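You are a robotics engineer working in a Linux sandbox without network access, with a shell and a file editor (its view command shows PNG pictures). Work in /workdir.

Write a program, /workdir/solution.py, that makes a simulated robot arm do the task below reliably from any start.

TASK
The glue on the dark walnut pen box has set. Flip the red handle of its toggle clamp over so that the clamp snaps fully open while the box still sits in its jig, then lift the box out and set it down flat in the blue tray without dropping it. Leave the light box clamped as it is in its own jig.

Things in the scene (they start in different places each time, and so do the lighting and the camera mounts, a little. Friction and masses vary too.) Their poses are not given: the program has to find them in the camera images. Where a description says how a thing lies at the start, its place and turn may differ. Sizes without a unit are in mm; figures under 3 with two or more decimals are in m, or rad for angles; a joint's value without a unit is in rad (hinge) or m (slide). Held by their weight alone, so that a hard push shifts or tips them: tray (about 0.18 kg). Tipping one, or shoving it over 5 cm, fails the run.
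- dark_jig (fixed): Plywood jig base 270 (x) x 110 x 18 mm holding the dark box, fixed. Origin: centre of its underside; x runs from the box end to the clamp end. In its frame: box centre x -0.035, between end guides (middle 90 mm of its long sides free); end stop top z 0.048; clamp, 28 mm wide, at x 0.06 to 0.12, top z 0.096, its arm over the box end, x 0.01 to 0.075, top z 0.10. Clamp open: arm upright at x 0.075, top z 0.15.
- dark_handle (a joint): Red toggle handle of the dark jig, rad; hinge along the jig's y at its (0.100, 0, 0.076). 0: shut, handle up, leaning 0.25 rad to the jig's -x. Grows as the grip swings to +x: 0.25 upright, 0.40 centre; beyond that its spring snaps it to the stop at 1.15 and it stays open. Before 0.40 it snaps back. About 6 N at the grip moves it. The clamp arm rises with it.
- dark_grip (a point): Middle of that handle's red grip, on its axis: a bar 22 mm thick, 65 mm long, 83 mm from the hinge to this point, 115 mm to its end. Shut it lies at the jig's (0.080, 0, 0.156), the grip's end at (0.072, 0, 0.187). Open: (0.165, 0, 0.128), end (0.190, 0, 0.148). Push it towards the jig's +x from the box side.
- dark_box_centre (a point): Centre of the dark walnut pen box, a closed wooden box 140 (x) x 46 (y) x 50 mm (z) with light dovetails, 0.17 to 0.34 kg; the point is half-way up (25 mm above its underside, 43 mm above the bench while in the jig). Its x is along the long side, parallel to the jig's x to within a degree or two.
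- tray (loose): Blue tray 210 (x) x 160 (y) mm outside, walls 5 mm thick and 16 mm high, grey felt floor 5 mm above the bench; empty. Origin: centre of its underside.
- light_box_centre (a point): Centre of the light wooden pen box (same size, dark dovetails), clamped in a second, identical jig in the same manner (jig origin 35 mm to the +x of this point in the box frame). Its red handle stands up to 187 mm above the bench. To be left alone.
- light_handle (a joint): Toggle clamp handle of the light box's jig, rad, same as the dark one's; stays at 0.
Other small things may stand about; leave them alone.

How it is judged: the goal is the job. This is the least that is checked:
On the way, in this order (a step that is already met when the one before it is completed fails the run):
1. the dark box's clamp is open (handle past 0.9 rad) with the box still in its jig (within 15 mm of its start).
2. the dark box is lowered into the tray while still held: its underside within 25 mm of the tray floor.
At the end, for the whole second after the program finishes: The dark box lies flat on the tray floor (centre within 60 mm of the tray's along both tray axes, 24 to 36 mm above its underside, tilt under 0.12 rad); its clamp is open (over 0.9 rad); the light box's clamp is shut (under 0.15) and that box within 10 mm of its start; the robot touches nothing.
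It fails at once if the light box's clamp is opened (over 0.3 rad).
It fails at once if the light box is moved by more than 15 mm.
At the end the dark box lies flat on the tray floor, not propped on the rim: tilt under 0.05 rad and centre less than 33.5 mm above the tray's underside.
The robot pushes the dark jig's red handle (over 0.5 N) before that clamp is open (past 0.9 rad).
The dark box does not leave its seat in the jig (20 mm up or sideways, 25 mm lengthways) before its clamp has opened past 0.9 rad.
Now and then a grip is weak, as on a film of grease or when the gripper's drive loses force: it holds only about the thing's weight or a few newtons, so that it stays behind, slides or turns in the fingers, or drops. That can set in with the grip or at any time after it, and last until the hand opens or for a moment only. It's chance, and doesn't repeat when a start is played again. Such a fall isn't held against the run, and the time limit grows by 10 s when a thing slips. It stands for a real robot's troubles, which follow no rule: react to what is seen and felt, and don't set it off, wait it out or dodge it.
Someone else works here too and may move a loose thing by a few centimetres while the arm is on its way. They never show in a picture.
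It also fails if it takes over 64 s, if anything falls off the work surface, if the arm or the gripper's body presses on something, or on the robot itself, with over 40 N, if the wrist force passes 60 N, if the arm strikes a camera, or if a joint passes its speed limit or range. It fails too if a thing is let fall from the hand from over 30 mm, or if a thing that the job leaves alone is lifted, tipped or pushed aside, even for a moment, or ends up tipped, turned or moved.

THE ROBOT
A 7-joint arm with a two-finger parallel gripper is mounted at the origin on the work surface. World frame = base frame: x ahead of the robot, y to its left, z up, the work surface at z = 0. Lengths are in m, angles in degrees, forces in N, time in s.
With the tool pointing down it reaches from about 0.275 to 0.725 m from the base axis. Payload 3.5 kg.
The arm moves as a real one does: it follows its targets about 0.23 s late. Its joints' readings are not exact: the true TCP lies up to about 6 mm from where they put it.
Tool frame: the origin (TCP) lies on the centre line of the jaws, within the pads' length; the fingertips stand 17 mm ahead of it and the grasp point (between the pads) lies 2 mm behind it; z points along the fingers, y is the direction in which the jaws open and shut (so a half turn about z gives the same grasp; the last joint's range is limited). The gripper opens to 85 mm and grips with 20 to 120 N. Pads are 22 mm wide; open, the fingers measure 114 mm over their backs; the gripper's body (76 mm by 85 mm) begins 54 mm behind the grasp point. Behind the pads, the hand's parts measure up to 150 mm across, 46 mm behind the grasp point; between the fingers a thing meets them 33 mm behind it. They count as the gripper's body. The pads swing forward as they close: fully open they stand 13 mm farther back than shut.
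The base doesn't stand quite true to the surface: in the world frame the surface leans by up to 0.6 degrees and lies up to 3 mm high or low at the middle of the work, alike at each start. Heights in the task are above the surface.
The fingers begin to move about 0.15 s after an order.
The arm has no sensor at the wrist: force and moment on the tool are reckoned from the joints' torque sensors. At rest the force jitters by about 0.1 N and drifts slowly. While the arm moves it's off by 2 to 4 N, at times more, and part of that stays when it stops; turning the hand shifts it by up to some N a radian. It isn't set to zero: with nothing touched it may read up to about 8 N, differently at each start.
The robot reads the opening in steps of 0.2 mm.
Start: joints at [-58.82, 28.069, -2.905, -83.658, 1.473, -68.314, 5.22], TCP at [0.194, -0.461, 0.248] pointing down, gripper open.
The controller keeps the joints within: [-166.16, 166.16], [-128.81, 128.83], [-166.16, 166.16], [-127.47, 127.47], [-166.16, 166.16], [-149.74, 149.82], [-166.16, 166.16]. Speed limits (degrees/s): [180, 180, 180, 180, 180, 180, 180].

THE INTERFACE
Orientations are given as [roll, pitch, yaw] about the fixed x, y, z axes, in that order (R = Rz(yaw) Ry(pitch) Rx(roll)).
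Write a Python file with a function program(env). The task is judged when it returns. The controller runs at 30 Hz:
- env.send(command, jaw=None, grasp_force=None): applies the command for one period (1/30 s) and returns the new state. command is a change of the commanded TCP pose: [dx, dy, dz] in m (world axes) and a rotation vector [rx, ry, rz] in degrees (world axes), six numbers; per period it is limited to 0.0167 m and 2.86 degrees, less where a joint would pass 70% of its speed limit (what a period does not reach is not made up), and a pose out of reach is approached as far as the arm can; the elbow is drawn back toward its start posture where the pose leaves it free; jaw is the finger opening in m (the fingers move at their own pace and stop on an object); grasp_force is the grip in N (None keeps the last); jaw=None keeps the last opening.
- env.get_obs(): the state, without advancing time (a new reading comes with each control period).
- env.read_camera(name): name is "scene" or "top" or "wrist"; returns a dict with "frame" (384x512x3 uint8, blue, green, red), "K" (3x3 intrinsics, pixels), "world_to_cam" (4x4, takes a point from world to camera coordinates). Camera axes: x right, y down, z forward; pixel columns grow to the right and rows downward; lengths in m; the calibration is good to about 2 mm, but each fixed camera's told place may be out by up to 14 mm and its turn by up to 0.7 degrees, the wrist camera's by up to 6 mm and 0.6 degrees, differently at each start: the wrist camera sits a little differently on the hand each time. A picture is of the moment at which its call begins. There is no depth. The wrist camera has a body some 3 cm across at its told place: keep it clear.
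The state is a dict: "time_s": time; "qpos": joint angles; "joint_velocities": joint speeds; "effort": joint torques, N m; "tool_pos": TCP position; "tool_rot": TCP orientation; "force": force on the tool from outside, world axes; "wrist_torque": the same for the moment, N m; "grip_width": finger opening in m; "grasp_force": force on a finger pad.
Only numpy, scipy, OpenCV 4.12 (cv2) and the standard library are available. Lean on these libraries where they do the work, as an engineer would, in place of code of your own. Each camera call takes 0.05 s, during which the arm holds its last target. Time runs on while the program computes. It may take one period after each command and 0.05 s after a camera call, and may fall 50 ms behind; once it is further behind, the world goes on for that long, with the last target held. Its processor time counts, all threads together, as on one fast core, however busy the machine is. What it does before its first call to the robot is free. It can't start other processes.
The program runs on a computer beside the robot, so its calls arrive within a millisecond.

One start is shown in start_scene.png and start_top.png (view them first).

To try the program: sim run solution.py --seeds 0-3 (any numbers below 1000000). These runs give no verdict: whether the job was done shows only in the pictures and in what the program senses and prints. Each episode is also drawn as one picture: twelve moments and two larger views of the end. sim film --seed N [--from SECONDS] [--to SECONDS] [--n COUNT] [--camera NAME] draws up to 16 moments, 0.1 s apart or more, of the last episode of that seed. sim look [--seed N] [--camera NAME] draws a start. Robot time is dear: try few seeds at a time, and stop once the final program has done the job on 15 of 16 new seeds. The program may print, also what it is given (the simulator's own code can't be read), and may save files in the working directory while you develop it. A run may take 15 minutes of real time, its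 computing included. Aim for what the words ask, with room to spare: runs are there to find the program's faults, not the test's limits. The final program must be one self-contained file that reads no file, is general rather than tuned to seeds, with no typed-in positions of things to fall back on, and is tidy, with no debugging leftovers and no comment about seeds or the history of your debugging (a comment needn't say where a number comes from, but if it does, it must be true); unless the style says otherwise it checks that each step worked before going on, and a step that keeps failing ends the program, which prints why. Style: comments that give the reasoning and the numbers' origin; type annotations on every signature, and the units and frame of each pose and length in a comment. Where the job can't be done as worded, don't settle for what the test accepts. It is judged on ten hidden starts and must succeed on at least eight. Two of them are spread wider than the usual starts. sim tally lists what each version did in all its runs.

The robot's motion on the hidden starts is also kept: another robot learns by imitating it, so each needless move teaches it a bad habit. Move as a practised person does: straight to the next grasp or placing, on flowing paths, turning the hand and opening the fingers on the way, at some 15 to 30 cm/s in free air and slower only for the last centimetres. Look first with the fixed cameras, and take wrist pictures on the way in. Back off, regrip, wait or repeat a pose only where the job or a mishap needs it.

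View /workdir/start_scene.png

View /workdir/start_top.png

```bash
cd /workdir; ls -la; sim --help; sim run --help; sim look --help; sim film --help; nproc; python3 -V
```

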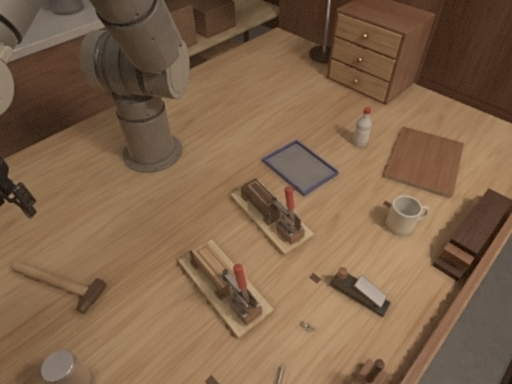

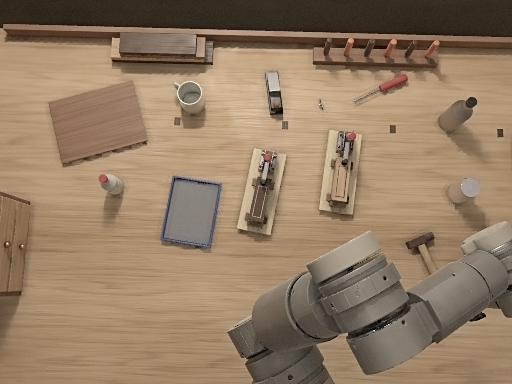

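```text
total 524
drwxr-xr-x  3 agent agent   4096 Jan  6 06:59 .
drwxr-xr-x 23 root  root    4096 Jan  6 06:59 ..
drwxr-xr-x  2 agent agent   4096 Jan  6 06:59 pics
-rw-r--r--  1 agent agent 257750 Jan  1  1970 start_scene.png
-rw-r--r--  1 agent agent 263204 Jan  1  1970 start_top.png
usage: sim [-h] {run,look,film,tally} ...

positional arguments:
  {run,look,film,tally}

options:
  -h, --help            show this help message and exit
usage: sim run [-h] [--seeds SEEDS] [--film] program

positional arguments:
  program

options:
  -h, --help     show this help message and exit
  --seeds SEEDS
  --film
usage: sim look [-h] [--seed SEED] [--camera CAMERA]

options:
  -h, --help       show this help message and exit
  --seed SEED
  --camera CAMERA
usage: sim film [-h] [--seed SEED] [--from START] [--to STOP] [--n N]
                [--camera CAMERA]

options:
  -h, --help       show this help message and exit
  --seed SEED
  --from START
  --to STOP
  --n N
  --camera CAMERA
4
Python 3.13.15
```

```bash
cd /workdir; for s in 0 1 2; do sim look --seed $s; done; sim look --seed 0 --camera wrist;  sim look --seed 0 --camera top; ls -la pics; sim tally; python3 -c "import cv2,scipy,numpy;print(cv2.__version__,scipy.__version__,numpy.__version__)"; pip list 2>/dev/null
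```

```text
picture: /workdir/pics/look_1.png
picture: /workdir/pics/look_2.png
picture: /workdir/pics/look_3.png
picture: /workdir/pics/look_4.png
picture: /workdir/pics/look_5.png
total 1320
drwxr-xr-x 2 agent agent   4096 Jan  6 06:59 .
drwxr-xr-x 3 agent agent   4096 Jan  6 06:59 ..
-rw-r--r-- 1 agent agent 261879 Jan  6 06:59 look_1.png
-rw-r--r-- 1 agent agent 267636 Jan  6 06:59 look_2.png
-rw-r--r-- 1 agent agent 262386 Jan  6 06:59 look_3.png
-rw-r--r-- 1 agent agent 282305 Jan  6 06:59 look_4.png
-rw-r--r-- 1 agent agent 259499 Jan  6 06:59 look_5.png
no runs yet
4.12.0 1.16.1 2.3.5
```

```bash
cd /workdir; cat > cap.py <<'E'
import numpy as np, cv2, pickle, os, glob
def program(env):
    o=env.get_obs()
    d={n:env.read_camera(n) for n in ("scene","top","wrist")}
    d['obs']=o
    os.makedirs('data',exist_ok=True)
    k=len(glob.glob('data/s*.pkl'))
    import time
    pickle.dump(d,open('data/s%d.pkl'%time.time_ns(),'wb'))
    np.set_printoptions(precision=4,suppress=True)
    print(o)
    for n in ("scene","top","wrist"):
        print(n,d[n]['K'],d[n]['world_to_cam'],np.linalg.inv(d[n]['world_to_cam'])[:3,3])
E
time sim run cap.py --seeds 0-1; ls data pics
```

View /workdir/pics/look_4.png

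```text
seed 0: ran (1.45 s)
  peaks (forces smoothed over 0.04 s; joint_speed as a share of its limit): {'wrist_N': 0.06, 'joint_speed': 0.0}
  printed:
    {'time_s': 0.0, 'qpos': array([-58.8145,  28.0719,  -2.8011, -83.6632,   1.5309, -68.3127,
             5.2198]), 'joint_velocities': array([-0.0499, -0.076 , -0.0434,  0.0205,  0.084 ,  0.273 ,  0.0417]), 'effort': array([ -2.5411, -78.461 ,  -9.9756,  29.8758,  -3.523 ,   0.7328,
             0.1547]), 'tool_pos': array([ 0.1954, -0.4603,  0.248 ]), 'tool_rot': array([-179.897 ,    0.0228,  -67.072 ]), 'force': array([ 2.7012,  3.5752, -5.8853]), 'wrist_torque': array([ 0.5632, -0.1847,  0.1441]), 'grasp_force': 0.0, 'grip_width': 0.085324}
    scene [[382.917    0.     258.4988]
     [  0.     382.917  187.593 ]
     [  0.       0.       1.    ]] [[ 0.7398  0.6727  0.0094 -0.3975]
     [ 0.5104 -0.5521 -0.6593 -0.132 ]
     [-0.4384  0.4925 -0.7518  1.3518]
     [ 0.      0.      0.      1.    ]] [ 0.9541 -0.4713  0.9331]
    top [[509.673    0.     263.5032]
     [  0.     509.673  192.51  ]
     [  0.       0.       1.    ]] [[-0.013  -0.9999 -0.0023  0.0528]
     [-0.9804  0.0132 -0.1966  0.5097]
     [ 0.1966 -0.0003 -0.9805  1.5529]
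     [ 0.      0.      0.      1.    ]] [0.1951 0.0464 1.6229]
    wrist [[380.678    0.     258.4547]
     [  0.     380.678  194.6232]
     [  0.       0.       1.    ]] [[-0.9211 -0.3893 -0.0015  0.0233]
     [-0.3704  0.8751  0.3114  0.4348]
     [-0.1199  0.2874 -0.9503  0.5351]
     [ 0.      0.      0.      1.    ]] [ 0.2466 -0.5252  0.3732]
seed 1: ran (1.45 s)
  peaks (forces smoothed over 0.04 s; joint_speed as a share of its limit): {'wrist_N': 0.06, 'joint_speed': 0.0}
  printed:
    {'time_s': 0.0, 'qpos': array([-58.8144,  28.072 ,  -2.8013, -83.6633,   1.531 , -68.3125,
             5.2196]), 'joint_velocities': array([-0.0276, -0.0194,  0.2473,  0.1523,  0.1032,  0.1573,  0.0854]), 'effort': array([  0.4374, -76.2658,  -7.5127,  26.3714,  -1.6362,  -0.7799,
            -0.0304]), 'tool_pos': array([ 0.1954, -0.4603,  0.248 ]), 'tool_rot': array([-179.897 ,    0.0228,  -67.0718]), 'force': array([ 0.0858, -4.5608, -1.5487]), 'wrist_torque': array([ 0.013 ,  0.0014, -0.0332]), 'grasp_force': 0.0, 'grip_width': 0.085324}
    scene [[382.917    0.     258.4988]
     [  0.     382.917  187.593 ]
     [  0.       0.       1.    ]] [[ 0.7502  0.6609  0.0173 -0.4121]
     [ 0.4911 -0.5396 -0.6838 -0.1298]
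     [-0.4426  0.5215 -0.7294  1.3279]
     [ 0.      0.      0.      1.    ]] [ 0.9607 -0.4902  0.887 ]
    top [[509.673    0.     263.5032]
     [  0.     509.673  192.51  ]
     [  0.       0.       1.    ]] [[-0.036  -0.9992 -0.017   0.0939]
     [-0.9785  0.0387 -0.2026  0.4934]
     [ 0.2031  0.0093 -0.9791  1.5687]
     [ 0.      0.      0.      1.    ]] [0.1676 0.06   1.6375]
    wrist [[380.678    0.     258.4547]
     [  0.     380.678  194.6232]
     [  0.       0.       1.    ]] [[-0.9211 -0.3893 -0.0015  0.0233]
     [-0.3704  0.8751  0.3114  0.4348]
     [-0.1199  0.2874 -0.9503  0.5351]
     [ 0.      0.      0.      1.    ]] [ 0.2467 -0.5252  0.3732]
2 run
data:
s1799218812061886325.pkl
s1799218812457516767.pkl

pics:
look_1.png
look_2.png
look_3.png
look_4.png
look_5.png

real	0m10.863s
user	0m0.065s
sys	0m0.024s
```

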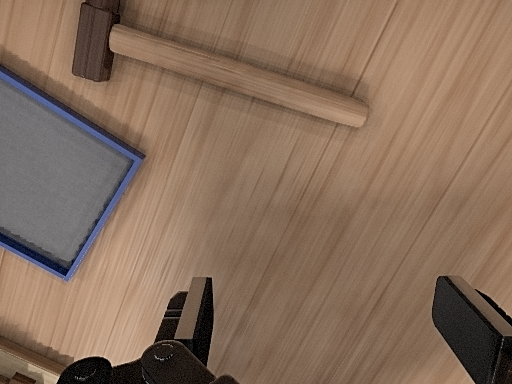

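```bash
cd /workdir; mkdir -p looks; for s in $(seq 0 11); do for c in top scene; do p=$(sim look --seed $s --camera $c | cut -d' ' -f2); mv $p looks/${c}_$s.png; done; done
python3 -c "
import cv2,numpy as np
for c in ('top','scene'):
    im=[cv2.imread(f'looks/{c}_{s}.png') for s in range(12)]
    cv2.imwrite(f'm_{c}.png',np.vstack([np.hstack(im[i*3:i*3+3]) for i in range(4)]))
"
```

View /workdir/m_top.png

View /workdir/m_scene.png

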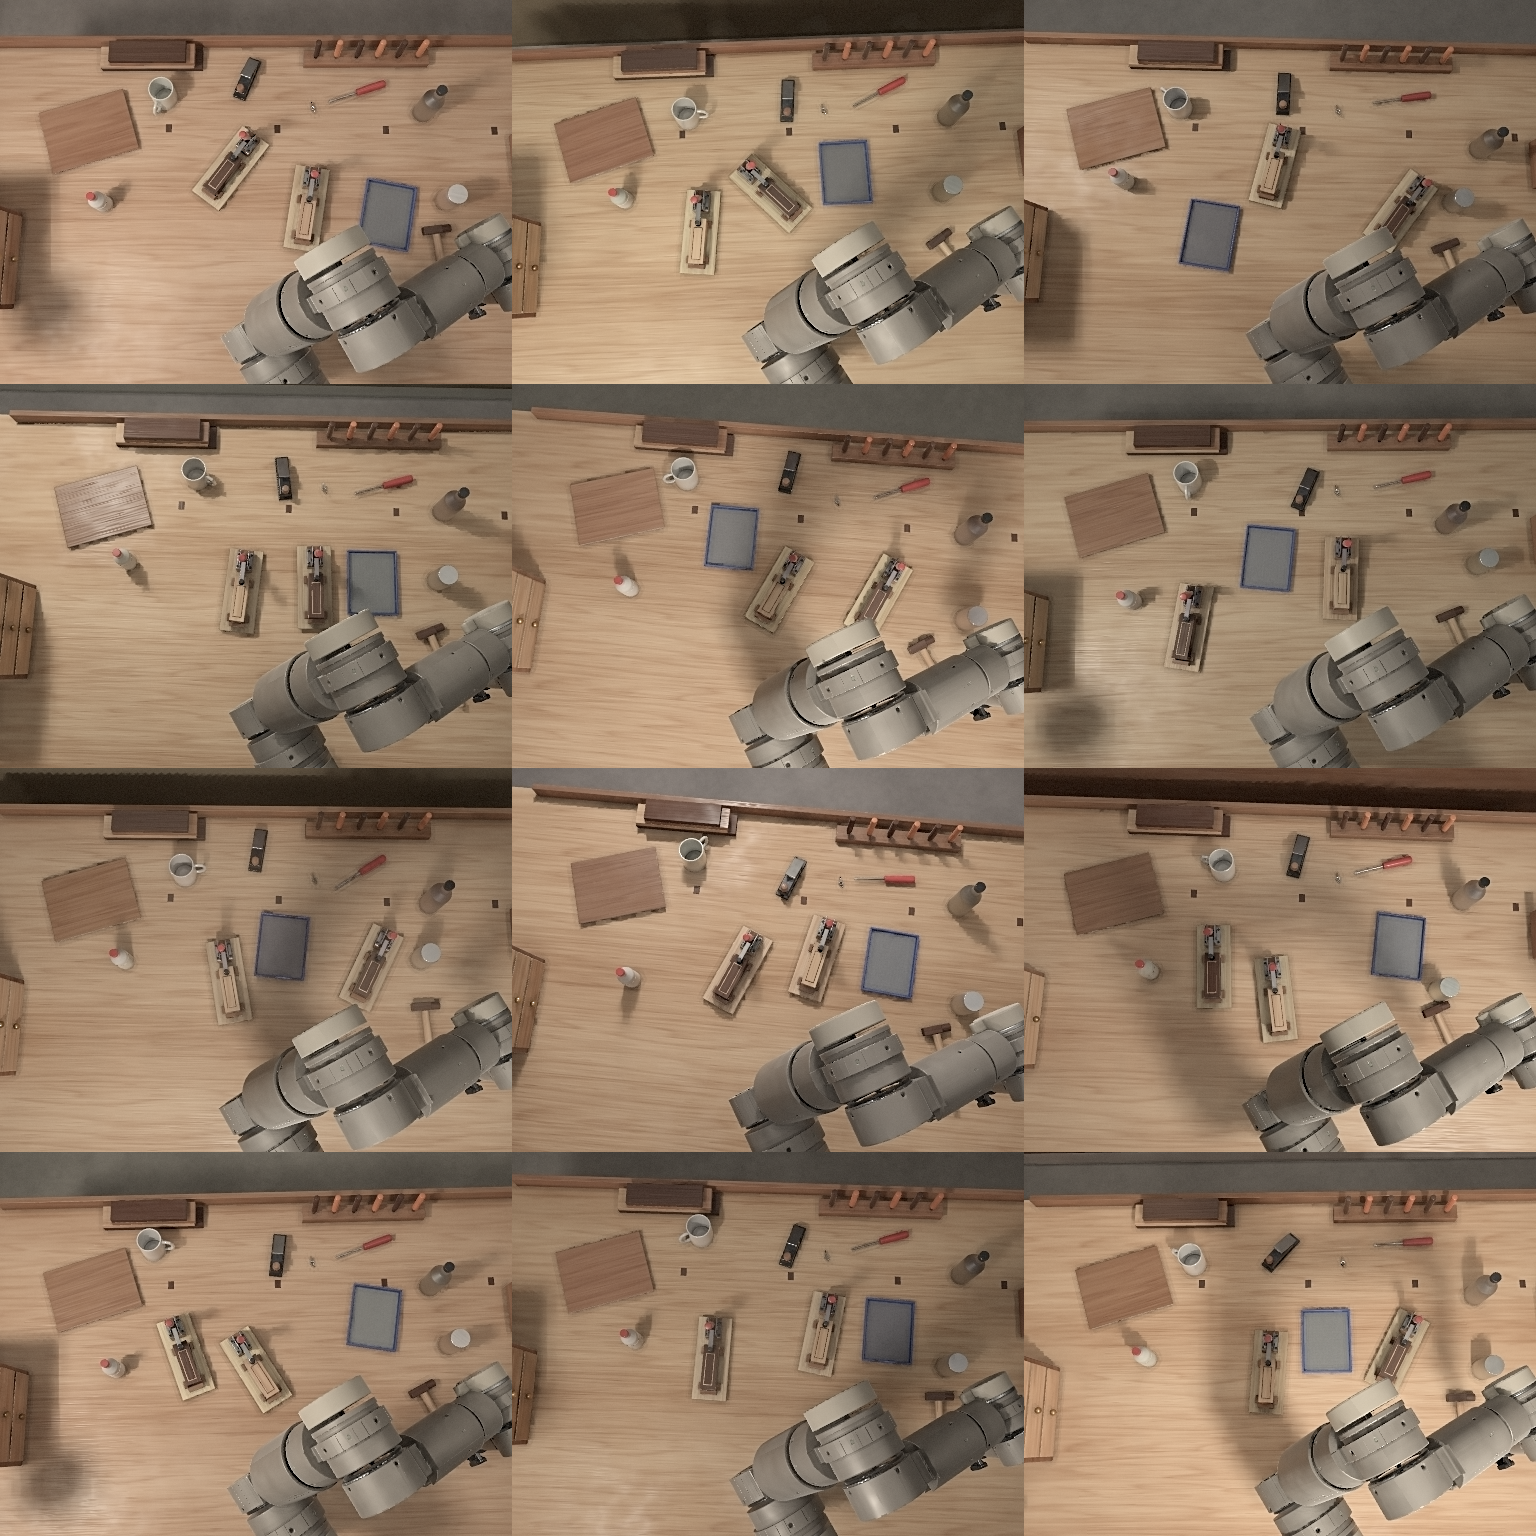

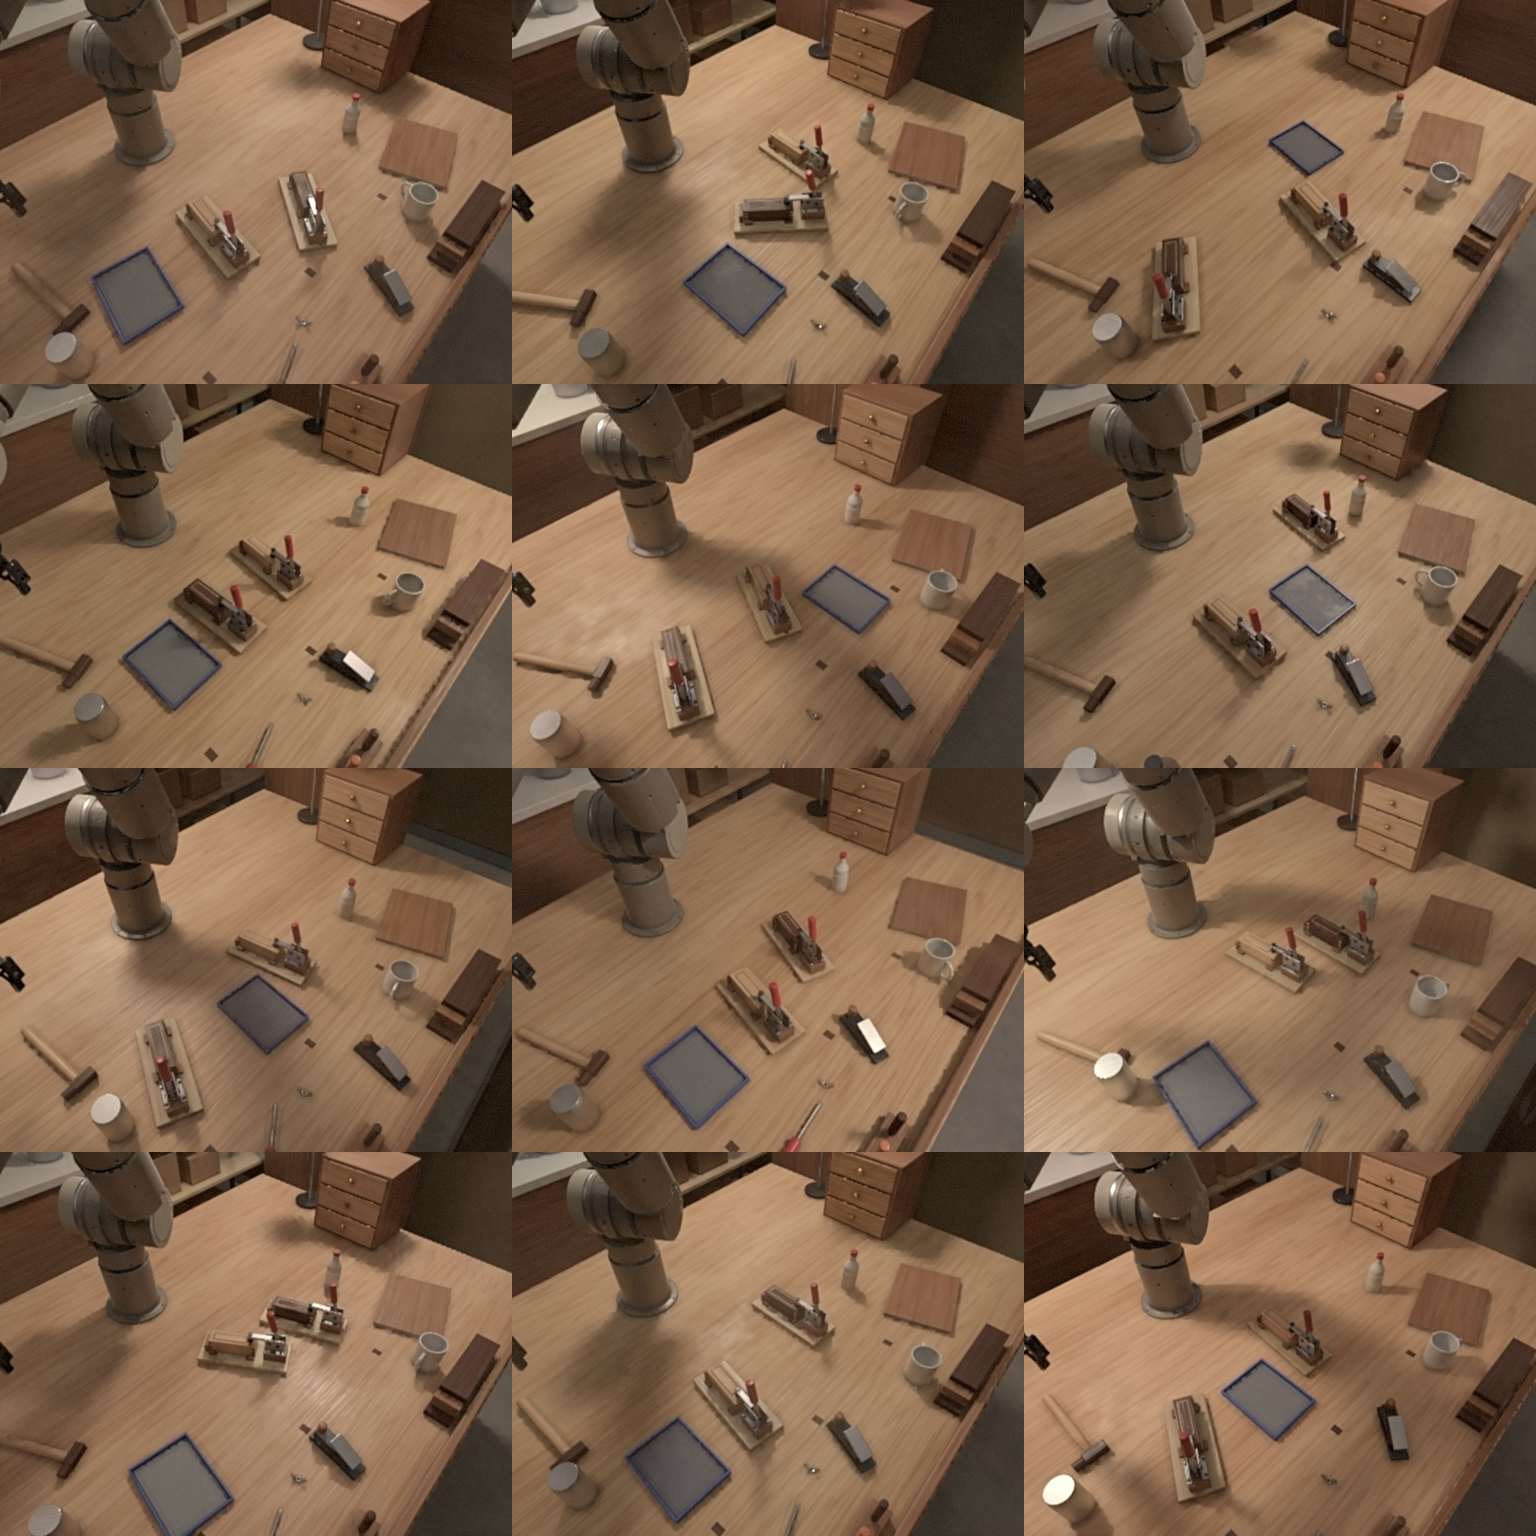

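```bash
cd /workdir; sed -i '/print/d;/for n in ("scene","top","wrist"):$/d' cap.py; sim run cap.py --seeds 2-11 | grep -c ran; i=0; for f in $(ls data/s*.pkl); do mv $f data/start_$i.pkl; i=$((i+1)); done
python3 -c "
import cv2,numpy as np,pickle
out=[]
for s in range(12):
    d=pickle.load(open(f'data/start_{s}.pkl','rb')); l=cv2.imread(f'looks/top_{s}.png'); print(s,np.abs(d['top']['frame'].astype(int)-l).mean())
d=pickle.load(open('data/start_1.pkl','rb'))
a=cv2.resize(d['scene']['frame'][110:250,200:360],None,fx=5,fy=5,interpolation=cv2.INTER_CUBIC)
b=cv2.resize(d['top']['frame'][140:280,150:310],None,fx=5,fy=5,interpolation=cv2.INTER_CUBIC)
cv2.imwrite('z.png',np.hstack([a,b]))
"
```

View /workdir/z.png

```text
10
0 24.517764621310764
1 24.523934258355034
2 19.753280639648438
3 1.5352918836805556
4 1.4758436414930556
5 19.745079888237846
6 27.720530192057293
7 34.75907728407118
8 1.6693657769097223
9 29.182995266384548
10 1.6549140082465277
11 1.3864627414279513
```

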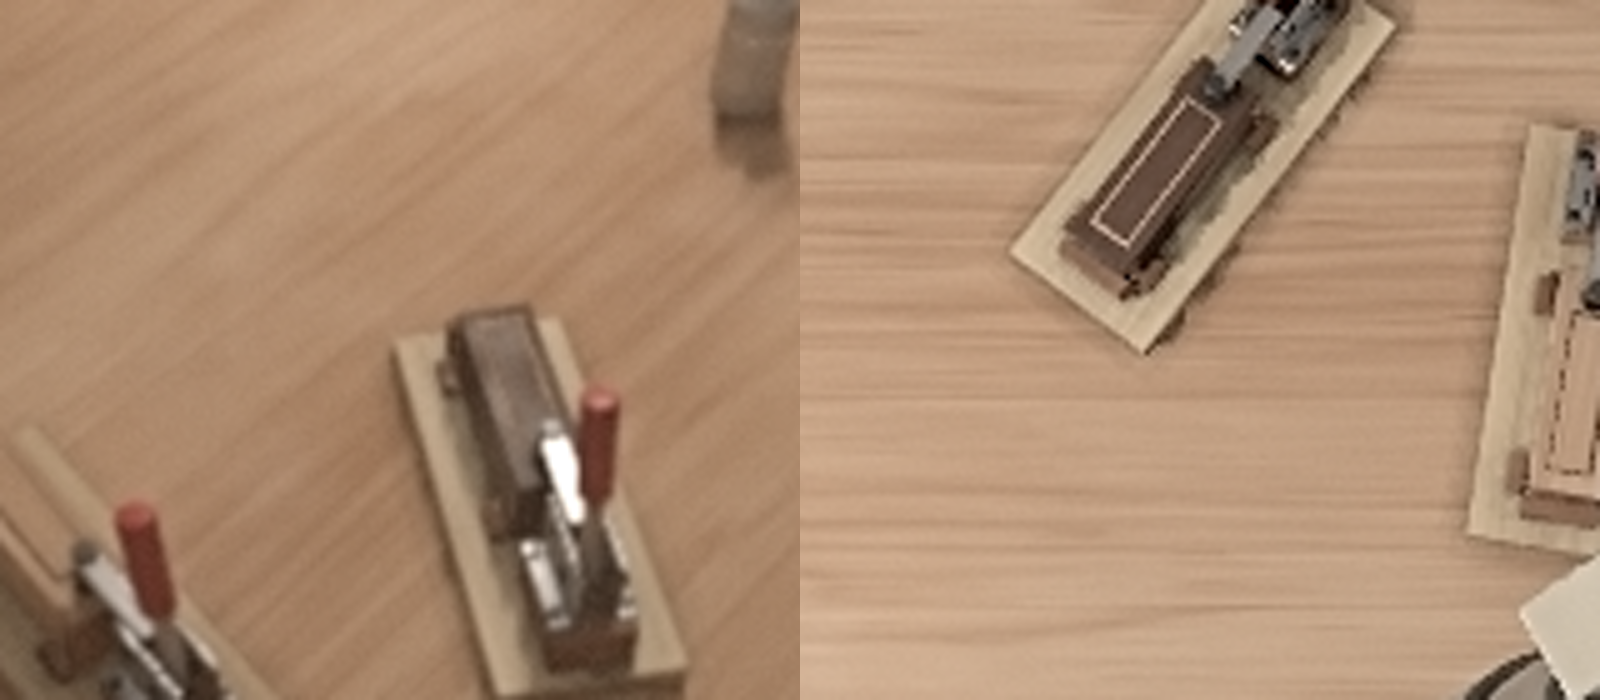

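```bash
cd /workdir; cat > t0.py <<'E'
import cv2,numpy as np,pickle
D=[pickle.load(open(f'data/start_{s}.pkl','rb')) for s in range(12)]
for s in range(12):
    l=cv2.imread(f'looks/top_{s}.png')
    d=min(D,key=lambda d:np.abs(d['top']['frame'].astype(int)-l).mean())
    pickle.dump(d,open(f'data/start_{s}.pkl','wb'))
rows=[]
for s in (0,4,6,8):
    d=pickle.load(open(f'data/start_{s}.pkl','rb'))
    for c in('top','scene'):
        f=d[c]['frame'].astype(np.float32)+4
        b,g,r=cv2.split(np.log(f))
        rows.append(np.hstack([np.clip((r-g)*255,0,255),np.clip((b-r+.5)*255,0,255),np.clip((2*g-r-b+.1)*800,0,255)]))
cv2.imwrite('z.png',np.vstack(rows[:4]).astype('uint8'))
cv2.imwrite('z2.png',np.vstack(rows[4:]).astype('uint8'))
E
python3 t0.py
```

View /workdir/z.png

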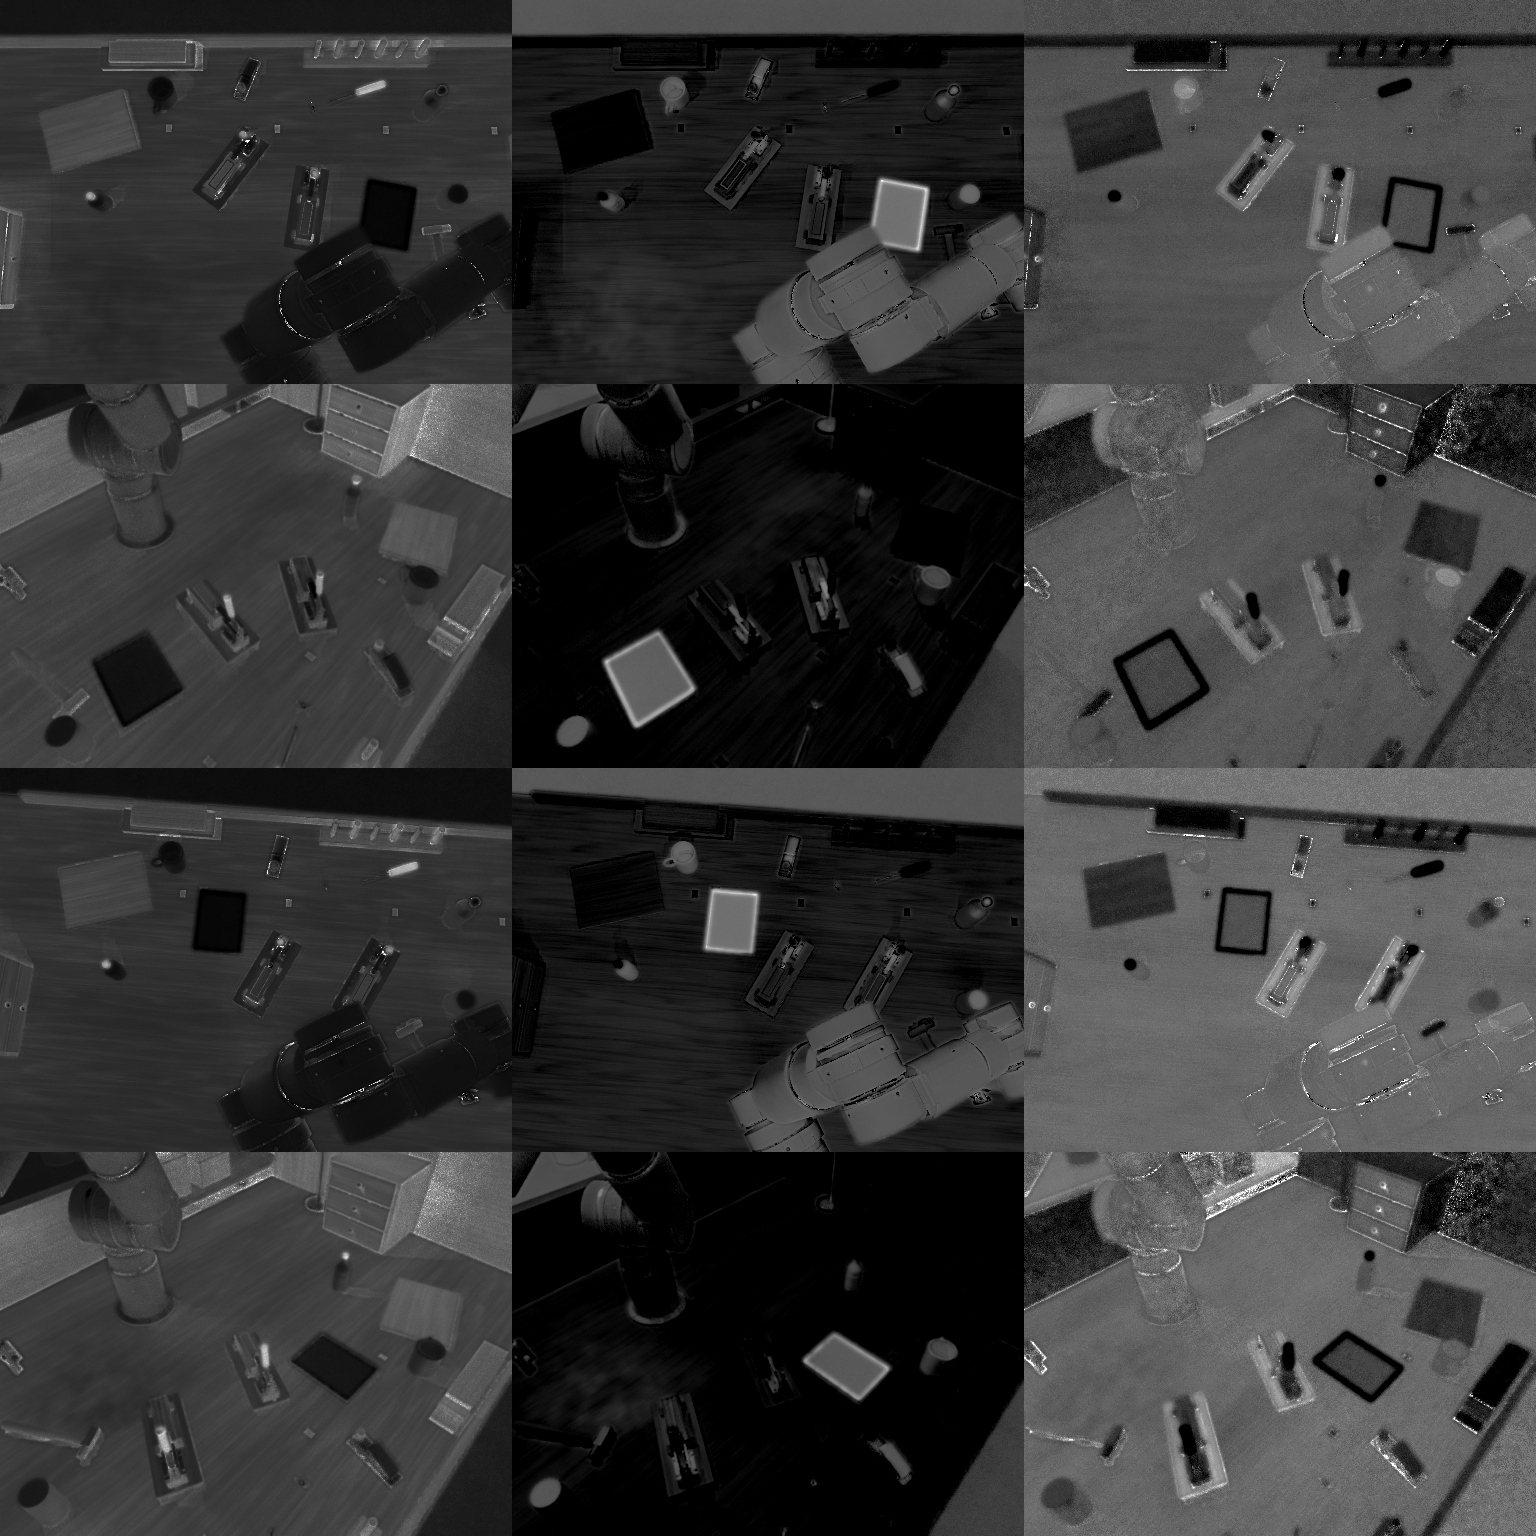

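```bash
cd /workdir; cat > t1.py <<'E'
import cv2,numpy as np,pickle
from scipy.spatial.transform import Rotation as Ro
np.set_printoptions(precision=4,suppress=True)
rows=[]
for s in (0,1,2,3,4,5):
    d=pickle.load(open(f'data/start_{s}.pkl','rb')); o=d['obs']; w=d['wrist']
    T=np.eye(4);T[:3,:3]=Ro.from_euler('xyz',o['tool_rot'],degrees=True).as_matrix();T[:3,3]=o['tool_pos']
    M=w['world_to_cam']@T
    if s<2: print(np.linalg.inv(M))
    im=cv2.resize(w['frame'],None,fx=4,fy=4,interpolation=cv2.INTER_CUBIC)
    im=(255*(im/255.)**.6).astype('uint8')
    for sy in(-1,1):
        P=np.array([[.011,sy*.0427,-.033,1],[.011,sy*.0427,.004,1],[-.011,sy*.0427,.004,1],[-.011,sy*.0427,-.033,1]])
        c=(M@P.T)[:3];u=(w['K']@c);u=(u[:2]/u[2]).T
        cv2.polylines(im,[np.int32((u+.5)*4)],True,(0,255,0),1)
    rows.append(np.hstack([im[1000:,560:1000],im[1000:,1608:]]))
cv2.imwrite('z.png',np.vstack([np.hstack(rows[i:i+2]) for i in (0,2,4)]))
E
python3 t1.py
```

View /workdir/z.png

```text
[[-0.0003 -0.9504 -0.311   0.0797]
 [ 1.     -0.0004  0.0002 -0.0222]
 [-0.0003 -0.311   0.9504 -0.1252]
 [ 0.      0.      0.      1.    ]]
[[-0.0003 -0.9504 -0.311   0.0797]
 [ 1.     -0.0004  0.0002 -0.0222]
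 [-0.0003 -0.311   0.9504 -0.1252]
 [ 0.      0.      0.      1.    ]]
```

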